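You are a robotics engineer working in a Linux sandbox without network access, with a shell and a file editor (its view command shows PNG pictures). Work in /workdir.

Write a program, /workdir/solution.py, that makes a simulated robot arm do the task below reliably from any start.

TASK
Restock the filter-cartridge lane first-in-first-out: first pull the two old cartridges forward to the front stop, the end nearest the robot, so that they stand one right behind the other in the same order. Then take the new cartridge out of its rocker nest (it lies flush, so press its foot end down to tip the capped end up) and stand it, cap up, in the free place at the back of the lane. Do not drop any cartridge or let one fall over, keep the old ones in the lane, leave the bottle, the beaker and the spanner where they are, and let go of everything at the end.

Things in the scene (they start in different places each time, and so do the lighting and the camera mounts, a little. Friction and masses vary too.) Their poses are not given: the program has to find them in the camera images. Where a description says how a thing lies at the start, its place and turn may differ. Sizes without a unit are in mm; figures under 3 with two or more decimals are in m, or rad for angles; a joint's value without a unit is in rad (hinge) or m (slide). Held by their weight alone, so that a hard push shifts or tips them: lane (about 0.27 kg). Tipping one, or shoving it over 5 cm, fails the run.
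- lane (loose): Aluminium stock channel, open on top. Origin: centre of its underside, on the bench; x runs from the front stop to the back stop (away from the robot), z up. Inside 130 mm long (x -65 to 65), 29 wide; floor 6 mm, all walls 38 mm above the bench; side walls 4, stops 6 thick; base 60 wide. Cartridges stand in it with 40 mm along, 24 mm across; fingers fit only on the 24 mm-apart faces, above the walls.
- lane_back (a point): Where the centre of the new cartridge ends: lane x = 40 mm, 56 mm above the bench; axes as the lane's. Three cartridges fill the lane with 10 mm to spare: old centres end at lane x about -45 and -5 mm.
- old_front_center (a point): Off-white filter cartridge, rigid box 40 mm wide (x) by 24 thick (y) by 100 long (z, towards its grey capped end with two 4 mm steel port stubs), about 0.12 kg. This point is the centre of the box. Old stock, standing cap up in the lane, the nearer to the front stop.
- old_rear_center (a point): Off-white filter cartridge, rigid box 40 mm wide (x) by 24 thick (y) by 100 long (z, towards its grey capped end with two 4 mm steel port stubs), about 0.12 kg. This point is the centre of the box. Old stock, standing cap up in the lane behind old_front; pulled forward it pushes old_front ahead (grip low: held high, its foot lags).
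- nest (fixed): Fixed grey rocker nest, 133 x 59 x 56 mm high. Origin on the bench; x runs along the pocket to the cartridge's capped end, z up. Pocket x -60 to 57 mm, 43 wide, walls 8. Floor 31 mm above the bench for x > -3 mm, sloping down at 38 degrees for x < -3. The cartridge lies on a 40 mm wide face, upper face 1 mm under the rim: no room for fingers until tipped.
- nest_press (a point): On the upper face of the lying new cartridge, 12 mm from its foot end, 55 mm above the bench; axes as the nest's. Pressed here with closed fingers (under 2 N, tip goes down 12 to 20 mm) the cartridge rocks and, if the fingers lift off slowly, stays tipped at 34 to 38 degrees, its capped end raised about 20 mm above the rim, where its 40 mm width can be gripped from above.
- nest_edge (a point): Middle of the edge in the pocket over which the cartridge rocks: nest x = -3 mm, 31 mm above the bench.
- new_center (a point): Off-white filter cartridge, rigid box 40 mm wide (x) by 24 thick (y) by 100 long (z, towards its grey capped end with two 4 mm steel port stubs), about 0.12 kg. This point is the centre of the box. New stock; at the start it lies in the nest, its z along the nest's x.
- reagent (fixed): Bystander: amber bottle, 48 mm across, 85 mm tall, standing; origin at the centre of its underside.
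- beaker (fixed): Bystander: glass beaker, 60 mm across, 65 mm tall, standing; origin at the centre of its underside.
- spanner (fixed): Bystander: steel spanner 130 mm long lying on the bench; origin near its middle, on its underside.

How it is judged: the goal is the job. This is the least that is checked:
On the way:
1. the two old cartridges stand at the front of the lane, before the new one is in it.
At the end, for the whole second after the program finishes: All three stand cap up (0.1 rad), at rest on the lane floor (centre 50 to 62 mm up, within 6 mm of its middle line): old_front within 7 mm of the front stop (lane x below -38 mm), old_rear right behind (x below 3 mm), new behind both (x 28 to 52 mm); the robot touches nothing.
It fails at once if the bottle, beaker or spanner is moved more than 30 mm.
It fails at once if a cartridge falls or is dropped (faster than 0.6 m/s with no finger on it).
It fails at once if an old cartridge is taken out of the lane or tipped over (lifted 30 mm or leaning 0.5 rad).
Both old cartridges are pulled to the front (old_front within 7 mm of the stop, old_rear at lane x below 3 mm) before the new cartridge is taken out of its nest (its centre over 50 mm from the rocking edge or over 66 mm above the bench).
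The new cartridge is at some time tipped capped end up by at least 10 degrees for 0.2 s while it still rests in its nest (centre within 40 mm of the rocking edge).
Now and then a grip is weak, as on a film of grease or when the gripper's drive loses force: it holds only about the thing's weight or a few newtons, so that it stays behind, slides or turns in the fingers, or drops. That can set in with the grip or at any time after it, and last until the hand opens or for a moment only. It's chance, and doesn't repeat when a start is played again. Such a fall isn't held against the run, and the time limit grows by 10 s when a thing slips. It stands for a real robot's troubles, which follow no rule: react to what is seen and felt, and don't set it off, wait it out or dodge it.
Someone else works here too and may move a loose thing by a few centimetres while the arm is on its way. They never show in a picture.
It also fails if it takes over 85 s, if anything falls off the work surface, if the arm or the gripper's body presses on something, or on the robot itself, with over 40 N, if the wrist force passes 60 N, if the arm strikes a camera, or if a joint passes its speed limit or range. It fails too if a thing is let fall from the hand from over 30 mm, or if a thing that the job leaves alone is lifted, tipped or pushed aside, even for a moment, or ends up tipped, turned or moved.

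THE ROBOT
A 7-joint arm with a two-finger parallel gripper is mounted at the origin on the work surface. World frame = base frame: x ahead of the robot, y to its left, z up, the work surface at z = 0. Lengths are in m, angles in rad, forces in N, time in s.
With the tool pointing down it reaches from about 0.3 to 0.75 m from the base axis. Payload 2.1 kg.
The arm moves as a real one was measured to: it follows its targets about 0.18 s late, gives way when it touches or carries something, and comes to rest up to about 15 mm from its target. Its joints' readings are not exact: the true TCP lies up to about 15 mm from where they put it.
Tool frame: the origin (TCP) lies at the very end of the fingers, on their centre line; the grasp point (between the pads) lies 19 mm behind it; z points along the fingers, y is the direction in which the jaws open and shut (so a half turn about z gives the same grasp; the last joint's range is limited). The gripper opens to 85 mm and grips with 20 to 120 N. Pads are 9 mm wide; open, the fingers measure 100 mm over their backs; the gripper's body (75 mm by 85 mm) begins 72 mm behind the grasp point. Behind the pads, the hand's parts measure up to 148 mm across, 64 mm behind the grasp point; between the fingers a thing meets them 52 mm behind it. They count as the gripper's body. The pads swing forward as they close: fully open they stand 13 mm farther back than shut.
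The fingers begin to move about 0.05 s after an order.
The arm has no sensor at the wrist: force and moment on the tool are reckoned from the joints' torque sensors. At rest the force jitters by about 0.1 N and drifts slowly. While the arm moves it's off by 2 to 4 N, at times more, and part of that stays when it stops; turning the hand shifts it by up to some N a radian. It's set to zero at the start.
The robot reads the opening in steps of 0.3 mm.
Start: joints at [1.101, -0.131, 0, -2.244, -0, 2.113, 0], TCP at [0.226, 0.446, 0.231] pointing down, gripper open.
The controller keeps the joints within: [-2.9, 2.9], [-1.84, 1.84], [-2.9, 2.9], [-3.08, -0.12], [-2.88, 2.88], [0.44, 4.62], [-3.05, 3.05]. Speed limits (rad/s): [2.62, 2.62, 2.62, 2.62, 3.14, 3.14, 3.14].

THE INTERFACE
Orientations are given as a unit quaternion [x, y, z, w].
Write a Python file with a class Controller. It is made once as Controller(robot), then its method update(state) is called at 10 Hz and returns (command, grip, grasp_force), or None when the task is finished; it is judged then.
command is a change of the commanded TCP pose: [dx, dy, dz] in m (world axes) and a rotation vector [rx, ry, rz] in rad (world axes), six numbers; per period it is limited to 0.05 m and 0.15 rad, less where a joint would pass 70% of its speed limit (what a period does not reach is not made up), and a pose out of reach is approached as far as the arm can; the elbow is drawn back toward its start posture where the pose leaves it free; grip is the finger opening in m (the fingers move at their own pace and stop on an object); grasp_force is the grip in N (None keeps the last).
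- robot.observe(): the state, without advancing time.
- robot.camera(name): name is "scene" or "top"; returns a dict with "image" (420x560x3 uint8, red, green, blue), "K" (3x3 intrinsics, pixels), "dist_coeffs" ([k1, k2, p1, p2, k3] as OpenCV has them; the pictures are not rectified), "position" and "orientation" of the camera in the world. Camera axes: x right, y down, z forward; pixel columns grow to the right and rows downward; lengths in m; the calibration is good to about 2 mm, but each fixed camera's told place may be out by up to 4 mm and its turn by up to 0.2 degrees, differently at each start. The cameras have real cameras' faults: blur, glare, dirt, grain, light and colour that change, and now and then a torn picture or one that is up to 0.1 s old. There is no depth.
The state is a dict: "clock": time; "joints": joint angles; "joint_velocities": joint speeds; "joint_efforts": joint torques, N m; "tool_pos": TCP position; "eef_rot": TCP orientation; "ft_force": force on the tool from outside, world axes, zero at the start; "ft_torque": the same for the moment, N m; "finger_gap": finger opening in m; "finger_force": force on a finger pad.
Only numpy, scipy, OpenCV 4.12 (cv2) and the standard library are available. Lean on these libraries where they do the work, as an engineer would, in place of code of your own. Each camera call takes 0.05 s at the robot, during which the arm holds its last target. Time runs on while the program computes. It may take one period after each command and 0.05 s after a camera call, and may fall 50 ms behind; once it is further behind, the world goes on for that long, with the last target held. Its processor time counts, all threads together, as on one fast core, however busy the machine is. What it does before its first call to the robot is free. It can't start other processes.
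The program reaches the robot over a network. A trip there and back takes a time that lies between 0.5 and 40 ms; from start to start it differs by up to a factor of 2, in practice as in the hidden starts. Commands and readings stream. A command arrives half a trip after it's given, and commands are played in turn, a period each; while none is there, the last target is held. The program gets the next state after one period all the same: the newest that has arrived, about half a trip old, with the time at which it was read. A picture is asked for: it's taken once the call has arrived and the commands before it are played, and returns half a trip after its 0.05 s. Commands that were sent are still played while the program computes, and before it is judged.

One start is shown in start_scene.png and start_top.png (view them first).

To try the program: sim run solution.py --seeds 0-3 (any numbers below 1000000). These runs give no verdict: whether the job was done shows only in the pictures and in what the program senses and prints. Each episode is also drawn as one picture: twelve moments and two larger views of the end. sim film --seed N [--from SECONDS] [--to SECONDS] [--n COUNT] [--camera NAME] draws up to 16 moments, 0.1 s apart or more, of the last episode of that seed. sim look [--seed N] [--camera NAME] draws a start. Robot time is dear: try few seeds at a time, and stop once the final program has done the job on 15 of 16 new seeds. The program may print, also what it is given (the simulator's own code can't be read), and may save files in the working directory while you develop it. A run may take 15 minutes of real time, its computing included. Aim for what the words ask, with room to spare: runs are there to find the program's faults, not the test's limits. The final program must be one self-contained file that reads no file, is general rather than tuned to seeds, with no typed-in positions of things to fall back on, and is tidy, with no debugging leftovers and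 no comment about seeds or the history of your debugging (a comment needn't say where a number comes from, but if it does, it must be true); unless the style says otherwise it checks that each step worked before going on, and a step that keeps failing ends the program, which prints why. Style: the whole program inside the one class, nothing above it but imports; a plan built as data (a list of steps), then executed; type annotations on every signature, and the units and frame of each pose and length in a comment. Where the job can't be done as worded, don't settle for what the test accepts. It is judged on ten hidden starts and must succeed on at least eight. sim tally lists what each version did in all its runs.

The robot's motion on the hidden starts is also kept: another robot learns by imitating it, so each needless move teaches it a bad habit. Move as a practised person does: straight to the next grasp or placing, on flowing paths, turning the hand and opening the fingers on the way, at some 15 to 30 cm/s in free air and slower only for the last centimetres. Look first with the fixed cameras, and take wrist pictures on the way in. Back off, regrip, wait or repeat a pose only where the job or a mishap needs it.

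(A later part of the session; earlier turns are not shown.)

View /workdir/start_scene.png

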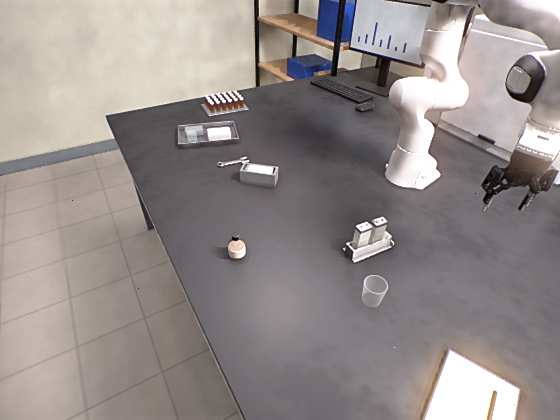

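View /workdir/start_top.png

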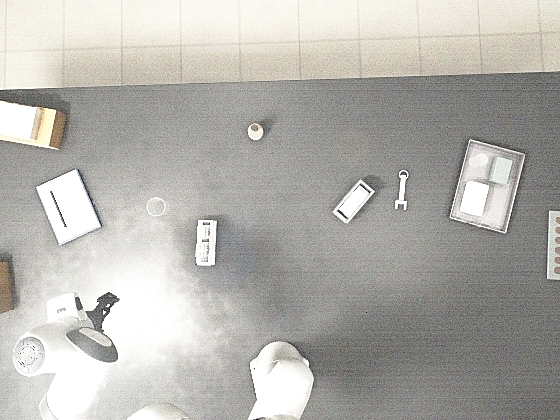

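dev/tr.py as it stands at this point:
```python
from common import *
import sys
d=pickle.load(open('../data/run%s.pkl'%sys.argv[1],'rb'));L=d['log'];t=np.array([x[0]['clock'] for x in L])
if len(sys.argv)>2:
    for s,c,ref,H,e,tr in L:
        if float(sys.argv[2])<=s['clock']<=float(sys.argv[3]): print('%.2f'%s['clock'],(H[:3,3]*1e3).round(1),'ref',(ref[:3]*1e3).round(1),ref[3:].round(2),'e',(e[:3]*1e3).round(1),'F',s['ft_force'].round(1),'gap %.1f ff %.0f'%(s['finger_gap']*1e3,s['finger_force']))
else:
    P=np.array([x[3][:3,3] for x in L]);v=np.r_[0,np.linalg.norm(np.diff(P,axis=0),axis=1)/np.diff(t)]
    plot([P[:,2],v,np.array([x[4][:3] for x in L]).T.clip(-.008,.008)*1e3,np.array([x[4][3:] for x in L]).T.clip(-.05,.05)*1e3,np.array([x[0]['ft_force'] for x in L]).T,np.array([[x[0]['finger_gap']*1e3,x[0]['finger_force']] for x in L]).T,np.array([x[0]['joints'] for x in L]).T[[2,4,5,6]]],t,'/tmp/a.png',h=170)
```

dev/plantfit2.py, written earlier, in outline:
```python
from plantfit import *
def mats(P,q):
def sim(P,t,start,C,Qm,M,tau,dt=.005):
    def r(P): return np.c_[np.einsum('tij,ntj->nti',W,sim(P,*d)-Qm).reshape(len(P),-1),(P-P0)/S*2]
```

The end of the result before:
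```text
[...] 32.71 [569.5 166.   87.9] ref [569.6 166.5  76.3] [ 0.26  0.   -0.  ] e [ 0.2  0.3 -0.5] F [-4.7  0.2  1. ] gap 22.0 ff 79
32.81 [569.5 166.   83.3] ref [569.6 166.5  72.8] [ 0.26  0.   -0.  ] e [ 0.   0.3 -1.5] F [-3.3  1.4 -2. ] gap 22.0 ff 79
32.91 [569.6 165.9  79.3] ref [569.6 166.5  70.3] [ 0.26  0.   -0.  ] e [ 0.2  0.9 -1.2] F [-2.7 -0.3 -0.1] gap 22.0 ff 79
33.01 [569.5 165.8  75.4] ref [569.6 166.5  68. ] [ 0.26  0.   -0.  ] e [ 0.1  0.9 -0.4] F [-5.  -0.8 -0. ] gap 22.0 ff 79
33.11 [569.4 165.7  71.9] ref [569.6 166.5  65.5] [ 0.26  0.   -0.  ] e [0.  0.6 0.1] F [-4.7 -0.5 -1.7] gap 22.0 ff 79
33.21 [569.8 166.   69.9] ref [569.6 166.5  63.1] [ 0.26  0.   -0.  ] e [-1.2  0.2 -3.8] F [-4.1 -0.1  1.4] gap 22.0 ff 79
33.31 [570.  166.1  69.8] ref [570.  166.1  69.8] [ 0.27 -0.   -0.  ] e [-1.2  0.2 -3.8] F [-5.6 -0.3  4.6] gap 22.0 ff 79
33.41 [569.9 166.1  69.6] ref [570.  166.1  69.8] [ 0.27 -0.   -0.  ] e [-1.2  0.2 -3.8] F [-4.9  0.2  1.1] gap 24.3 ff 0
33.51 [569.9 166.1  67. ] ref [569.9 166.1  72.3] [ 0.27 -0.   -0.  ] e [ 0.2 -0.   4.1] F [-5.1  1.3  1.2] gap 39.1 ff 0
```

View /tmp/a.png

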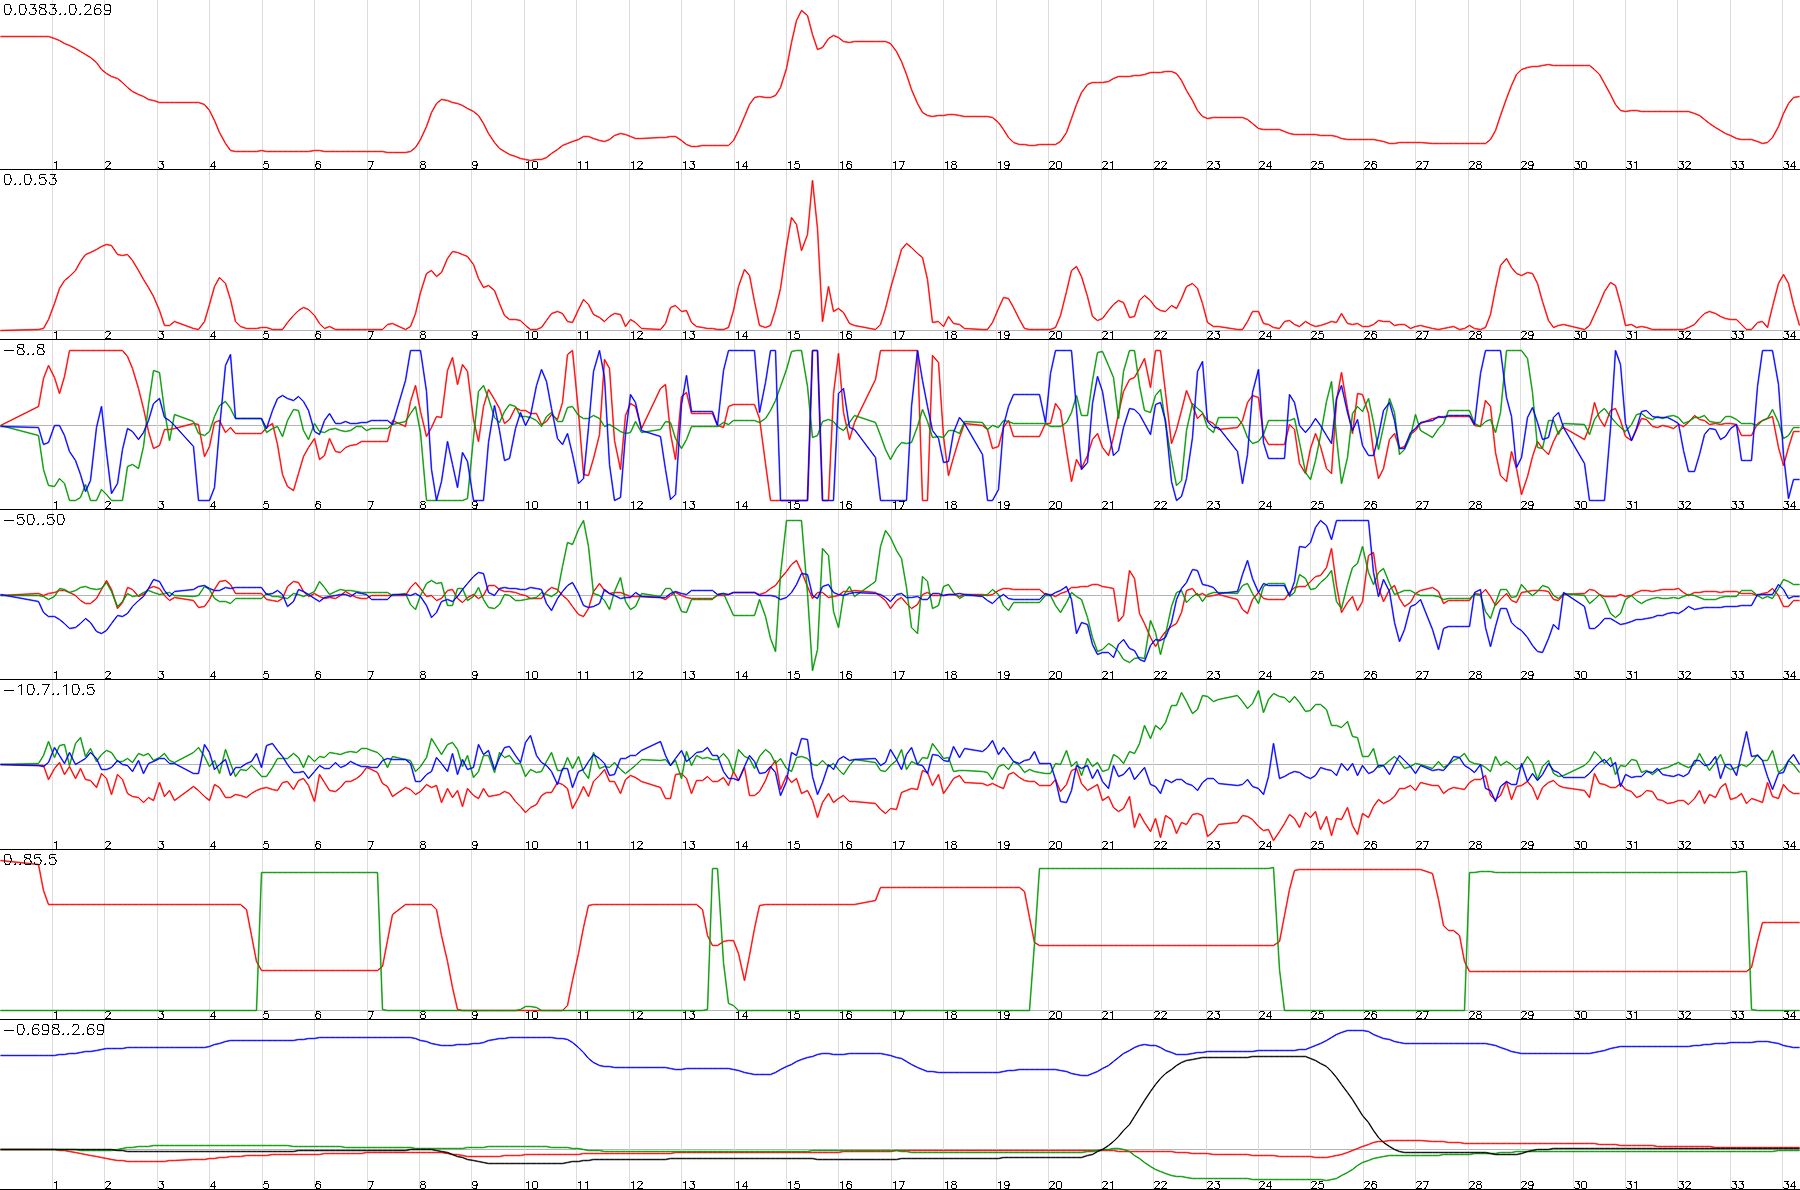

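```bash
cd /workdir/dev; python3 tr.py 1 14.2 16.2; echo; python3 tr.py 1 9.2 12.2; cat > pf3.py <<'E'
from plantfit2 import *
import sys
d0=pickle.load(open('../data/run%s.pkl'%sys.argv[1],'rb'))['log']
L=[(x[0],x[1][0]) for x in d0 if x[1] and x[0]['clock']<13.5]
P0=np.load('plant2.npy')[0];d=prep(L,.085);Qm=d[3];J=np.array([jac(q,tcp(q)[0]) for q in Qm]);W=np.array([1,1,1,.2,.2,.2])[:,None]*J*1e3
S=np.r_[[.3]*14,[.7]*14,[.2]*7,.03,[.5]*4,.01]
def r(P): return np.c_[np.einsum('tij,ntj->nti',W,sim(P,*d)-Qm).reshape(len(P),-1),(P-P0)/S*2]
def jc(p):
    R_=r(np.vstack([p,p+np.diag(S*.02)]));return ((R_[1:]-R_[0])/(S*.02)[:,None]).T
print(r(P0[None])[0][:-41].reshape(-1,6).std(0))
o=least_squares(lambda p:r(p[None])[0],P0,jc,x_scale=S,max_nfev=25);p=o.x
K,D,F,A=[np.exp(p[7*i:7*i+7]) for i in range(4)]
print('rms',o.fun[:-41].reshape(-1,6).std(0),'\nK',K,'\nD',D,'\nF',F,'\nA',A,'\nB',p[28:36],np.exp(p[36:40]),p[40])
E
python3 pf3.py 1
```

```text
14.29 [608.3 -53.1 123.9] ref [603.6 -54.4  83.5] [0.16 0.   0.38] e [ 2.1  0.5 15.8] F [-4.5  0.8  1.2] gap 31.3 ff 0
14.39 [608.6 -52.8 133.9] ref [603.6 -54.4  83.5] [0.16 0.   0.38] e [ 2.1  0.5 15.8] F [-4.4 -0.6  0.4] gap 46.4 ff 0
14.49 [608.4 -52.8 135.5] ref [603.4 -52.4 137.9] [ 0.16 -0.    0.35] e [0.7 0.3 1.3] F [-3.9  1.  -1.4] gap 59.6 ff 0
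14.59 [608.1 -52.9 134.5] ref [589.9 -51.2 144.7] [ 0.16 -0.    0.32] e [-4.1  0.7  4.5] F [-2.3  2.1 -1.3] gap 60.1 ff 0
14.69 [606.5 -52.8 134.6] ref [570.1 -49.5 154.6] [ 0.16 -0.    0.28] e [-12.8   1.6   8.7] F [-0.5  1.5 -0.4] gap 60.1 ff 0
14.79 [600.  -52.6 137.3] ref [546.2 -47.4 166.5] [ 0.16 -0.    0.23] e [-16.    2.7  10.6] F [ 0.5  0.1 -1.2] gap 60.1 ff 0
14.89 [591.6 -52.2 149.3] ref [520.4 -45.2 179.4] [ 0.16 -0.    0.17] e [-39.4   4.1 -10.1] F [-3.6  0.8 -4.5] gap 60.1 ff 0
14.99 [588.3 -51.8 178.8] ref [494.8 -43.  192.2] [ 0.16 -0.    0.12] e [-63.2   5.9 -47.5] F [-1.6 -0.6 -2.5] gap 60.1 ff 0
15.09 [581.3 -51.4 218. ] ref [471.8 -41.  203.7] [ 0.16 -0.    0.07] e [-72.4   7.9 -77.4] F [-2.6 -1.   1.7] gap 60.1 ff 0
15.19 [566.6 -51.2 252.3] ref [453.4 -39.4 212.8] [ 0.16 -0.    0.03] e [-70.8  10.2 -84.1] F [-2.   0.9  1.1] gap 60.1 ff 0
15.29 [543.8 -50.3 268.7] ref [441.8 -38.4 218.6] [ 0.16 -0.    0.01] e [-55.4   8.7 -62.4] F [-4.2  1.   3.7] gap 60.1 ff 0
15.39 [511.  -47.4 260.9] ref [439.  -38.1 220. ] [0.16 0.   0.  ] e [-19.2   4.1 -16.4] F [-3.7  0.8  3.4] gap 60.1 ff 0
15.49 [467.2 -42.9 231.5] ref [439.  -38.1 220. ] [0.16 0.   0.  ] e [27.4 -1.4 31.6] F [-5.2 -0.1 -1.8] gap 60.1 ff 0
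15.59 [439.7 -39.6 208.7] ref [439.  -38.1 220. ] [0.16 0.   0.  ] e [14.1 -1.1 24.6] F [-7.6 -0.2 -4.3] gap 60.1 ff 0
15.69 [441.  -38.8 211.3] ref [439.  -38.1 220. ] [0.16 0.   0.  ] e [-15.3   0.4  -8.2] F [-5.4  0.5 -2.6] gap 60.1 ff 0
15.79 [448.3 -38.6 224.9] ref [439.  -38.1 220. ] [0.16 0.   0.  ] e [-12.6   0.6 -19.9] F [-4.2 -0.4 -0.1] gap 60.1 ff 0
15.89 [444.9 -38.6 230.3] ref [439.  -38.1 220. ] [0.16 0.   0.  ] e [  3.4   0.3 -10. ] F [-5.4  0.1 -0.8] gap 60.1 ff 0
15.99 [438.8 -38.4 226. ] ref [439.  -38.1 220. ] [0.16 0.   0.  ] e [ 7.7 -0.3  3.3] F [-4.9 -0.8  0.7] gap 60.1 ff 0
16.09 [436.5 -38.  220.4] ref [439.  -38.1 220. ] [0.16 0.   0.  ] e [ 1.3 -0.6  3.9] F [-4.4 -1.5  1. ] gap 60.1 ff 0
16.19 [438.5 -37.9 219.5] ref [439.  -38.1 220. ] [0.16 0.   0.  ] e [-1.5  0.2 -0.3] F [-5.3 -0.2  0.5] gap 60.1 ff 0

9.22 [550.8 -59.6  94.1] ref [552.4 -63.2  57. ] [0.16 0.   0.  ] e [ 2.   4.2 -9.6] F [-3.5  1.2  1.3] gap 0.0 ff 0
9.32 [550.  -63.3  79. ] ref [552.4 -63.2  51.7] [0.16 0.   0.  ] e [ 3.8  2.8 -1.8] F [-4.6  1.2  1.9] gap 0.0 ff 0
9.43 [549.5 -64.1  65. ] ref [552.4 -63.2  46.3] [0.16 0.   0.  ] e [2.7 0.8 2.1] F [-4.4 -1.2 -0.8] gap 0.0 ff 0
9.53 [549.9 -63.7  55.7] ref [552.4 -63.2  41.6] [0.16 0.   0.  ] e [ 1.8  0.3 -0.6] F [-4.3  1.7  0.9] gap 0.0 ff 0
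9.62 [551.  -63.7  50.6] ref [552.4 -63.2  38.6] [0.16 0.   0.  ] e [ 0.2  1.5 -3.8] F [-3.9  0.9  2.4] gap 0.0 ff 0
9.72 [551.6 -64.4  47. ] ref [552.4 -63.2  38. ] [0.16 0.   0.  ] e [ 0.6  2.2 -3.6] F [-4.1  1.3  2.5] gap 0.0 ff 0
9.82 [551.4 -64.8  43.3] ref [552.4 -63.2  38. ] [0.16 0.   0.  ] e [ 1.8  1.9 -0.4] F [-5.2  0.1  1.3] gap 0.0 ff 0
9.93 [550.9 -64.4  39.9] ref [552.4 -63.2  38. ] [0.16 0.   0.  ] e [1.5 0.9 1.3] F [-6.   0.   0.3] gap 0.0 ff 0
10.03 [551.1 -63.9  38.3] ref [552.4 -63.2  39.4] [0.16 0.   0.  ] e [ 1.6  1.  -0.1] F [-6.8 -1.7  3.1] gap 0.0 ff 2
10.12 [551.  -64.   38.3] ref [552.4 -63.2  43. ] [0.16 0.   0.  ] e [1.2 0.8 1. ] F [-6.2 -0.7  4. ] gap -0.0 ff 2
10.22 [551.2 -64.   38.5] ref [552.4 -63.2  48. ] [0.16 0.   0.  ] e [1.2 0.5 4.2] F [-5.8 -1.2  1.3] gap -0.0 ff 1
10.32 [551.4 -63.9  39.4] ref [552.4 -63.2  53.5] [0.16 0.   0.  ] e [ 0.  -0.2  6. ] F [-4.4 -1.   0.2] gap 0.0 ff 0
10.43 [551.9 -63.7  42.7] ref [552.4 -63.2  58.6] [0.16 0.   0.  ] e [0.3 0.9 4.6] F [-4.   0.4 -0.2] gap 0.0 ff 0
10.53 [551.8 -63.9  48.5] ref [552.4 -63.2  62.3] [0.16 0.   0.  ] e [1.1 1.3 1.7] F [-4.   1.6 -1.1] gap 0.0 ff 0
10.62 [551.7 -64.   55.1] ref [553.9 -62.9  64.4] [0.16 0.   0.02] e [ 0.6  0.4 -1.4] F [-2.7 -0.9 -2.9] gap 0.0 ff 0
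10.72 [551.8 -63.8  60.8] ref [558.3 -62.2  65.8] [0.16 0.   0.07] e [ 2.4  0.4 -2.1] F [-2.9 -0.9 -0.6] gap 0.0 ff 0
10.82 [551.4 -63.8  63.8] ref [564.3 -61.3  67.6] [0.16 0.   0.15] e [ 7.6  1.8 -0.9] F [-3.5  1.  -0.6] gap 2.3 ff 0
10.93 [552.1 -63.6  66.5] ref [570.9 -60.2  69.6] [0.16 0.   0.23] e [ 8.3  1.9 -3.2] F [-6.3 -0.6 -3.3] gap 17.1 ff 0
11.03 [558.1 -62.8  70.4] ref [576.8 -59.3  71.4] [0.16 0.   0.31] e [ 1.3  1.  -6.3] F [-4.7  1.1 -1. ] gap 32.1 ff 0
11.12 [568.3 -61.5  73.9] ref [580.9 -58.6  72.6] [0.16 0.   0.36] e [-5.3  0.7 -5.7] F [-3.1 -1.  -0.8] gap 47.1 ff 0
11.22 [577.2 -60.4  74.5] ref [582.1 -58.4  73. ] [0.16 0.   0.38] e [-5.3  0.7 -0.3] F [-4.6 -2.1  0.4] gap 59.8 ff 0
11.32 [582.  -59.8  72. ] ref [582.1 -58.4  73. ] [0.16 0.   0.38] e [-3.5  1.   5.7] F [-2.4  1.6  1.4] gap 60.1 ff 0
11.43 [583.5 -59.6  67.7] ref [582.1 -58.4  73. ] [0.16 0.   0.38] e [-1.1  0.6 10.6] F [-1.6 -0.7  0.8] gap 60.1 ff 0
11.53 [580.9 -59.1  66. ] ref [582.1 -58.4  73. ] [0.16 0.   0.38] e [ 6.9 -0.2  5.1] F [-0.7 -0.3  0. ] gap 60.1 ff 0
11.62 [577.8 -58.7  69.7] ref [582.1 -58.4  73. ] [0.16 0.   0.38] e [ 6.   0.1 -4.2] F [-2.5 -0.4 -1.7] gap 60.1 ff 0
11.72 [579.1 -58.5  75.5] ref [582.1 -58.4  73. ] [0.16 0.   0.38] e [ -1.6  -0.2 -10.1] F [-2.5  0.2 -1.5] gap 60.1 ff 0
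11.82 [583.  -58.3  79.1] ref [582.1 -58.4  73. ] [0.16 0.   0.38] e [-4.8 -0.7 -7.7] F [-4.1 -0.7  0.7] gap 60.1 ff 0
11.93 [583.2 -57.8  78. ] ref [582.1 -58.4  73. ] [0.16 0.   0.38] e [ 1.  -0.9 -1.1] F [-2.2 -1.3  0.8] gap 60.1 ff 0
12.03 [581.7 -57.8  74.6] ref [582.1 -58.4  73. ] [0.16 0.   0.38] e [ 2.3 -0.8  3.2] F [-1.6 -0.8  1.2] gap 60.1 ff 0
12.12 [580.5 -58.1  72. ] ref [582.1 -58.4  73. ] [0.16 0.   0.38] e [1.9 0.4 2.4] F [-2.  -0.2  1.1] gap 60.1 ff 0
[1.3968 0.6625 0.9321 0.569  0.7965 0.298 ]
rms [0.9259 0.5405 0.6543 0.39   0.536  0.2245] 
K [30.183  29.5239 36.2072 21.2519 32.2642 23.175   9.1874] 
D [6.0043 6.7894 5.6708 4.8056 3.2618 2.5688 1.4246] 
F [0.6441 0.8402 0.6974 1.0365 0.8688 0.3278 0.4997] 
A [0.1608 0.137  0.1534 0.1689 0.1723 0.11   0.0856] 
B [-0.0446 -0.0958 -0.038   0.4266 -0.0444  0.1587  0.1156  0.0762] [397.0379  14.469   37.0789   2.0326] 0.013036486908561755
```

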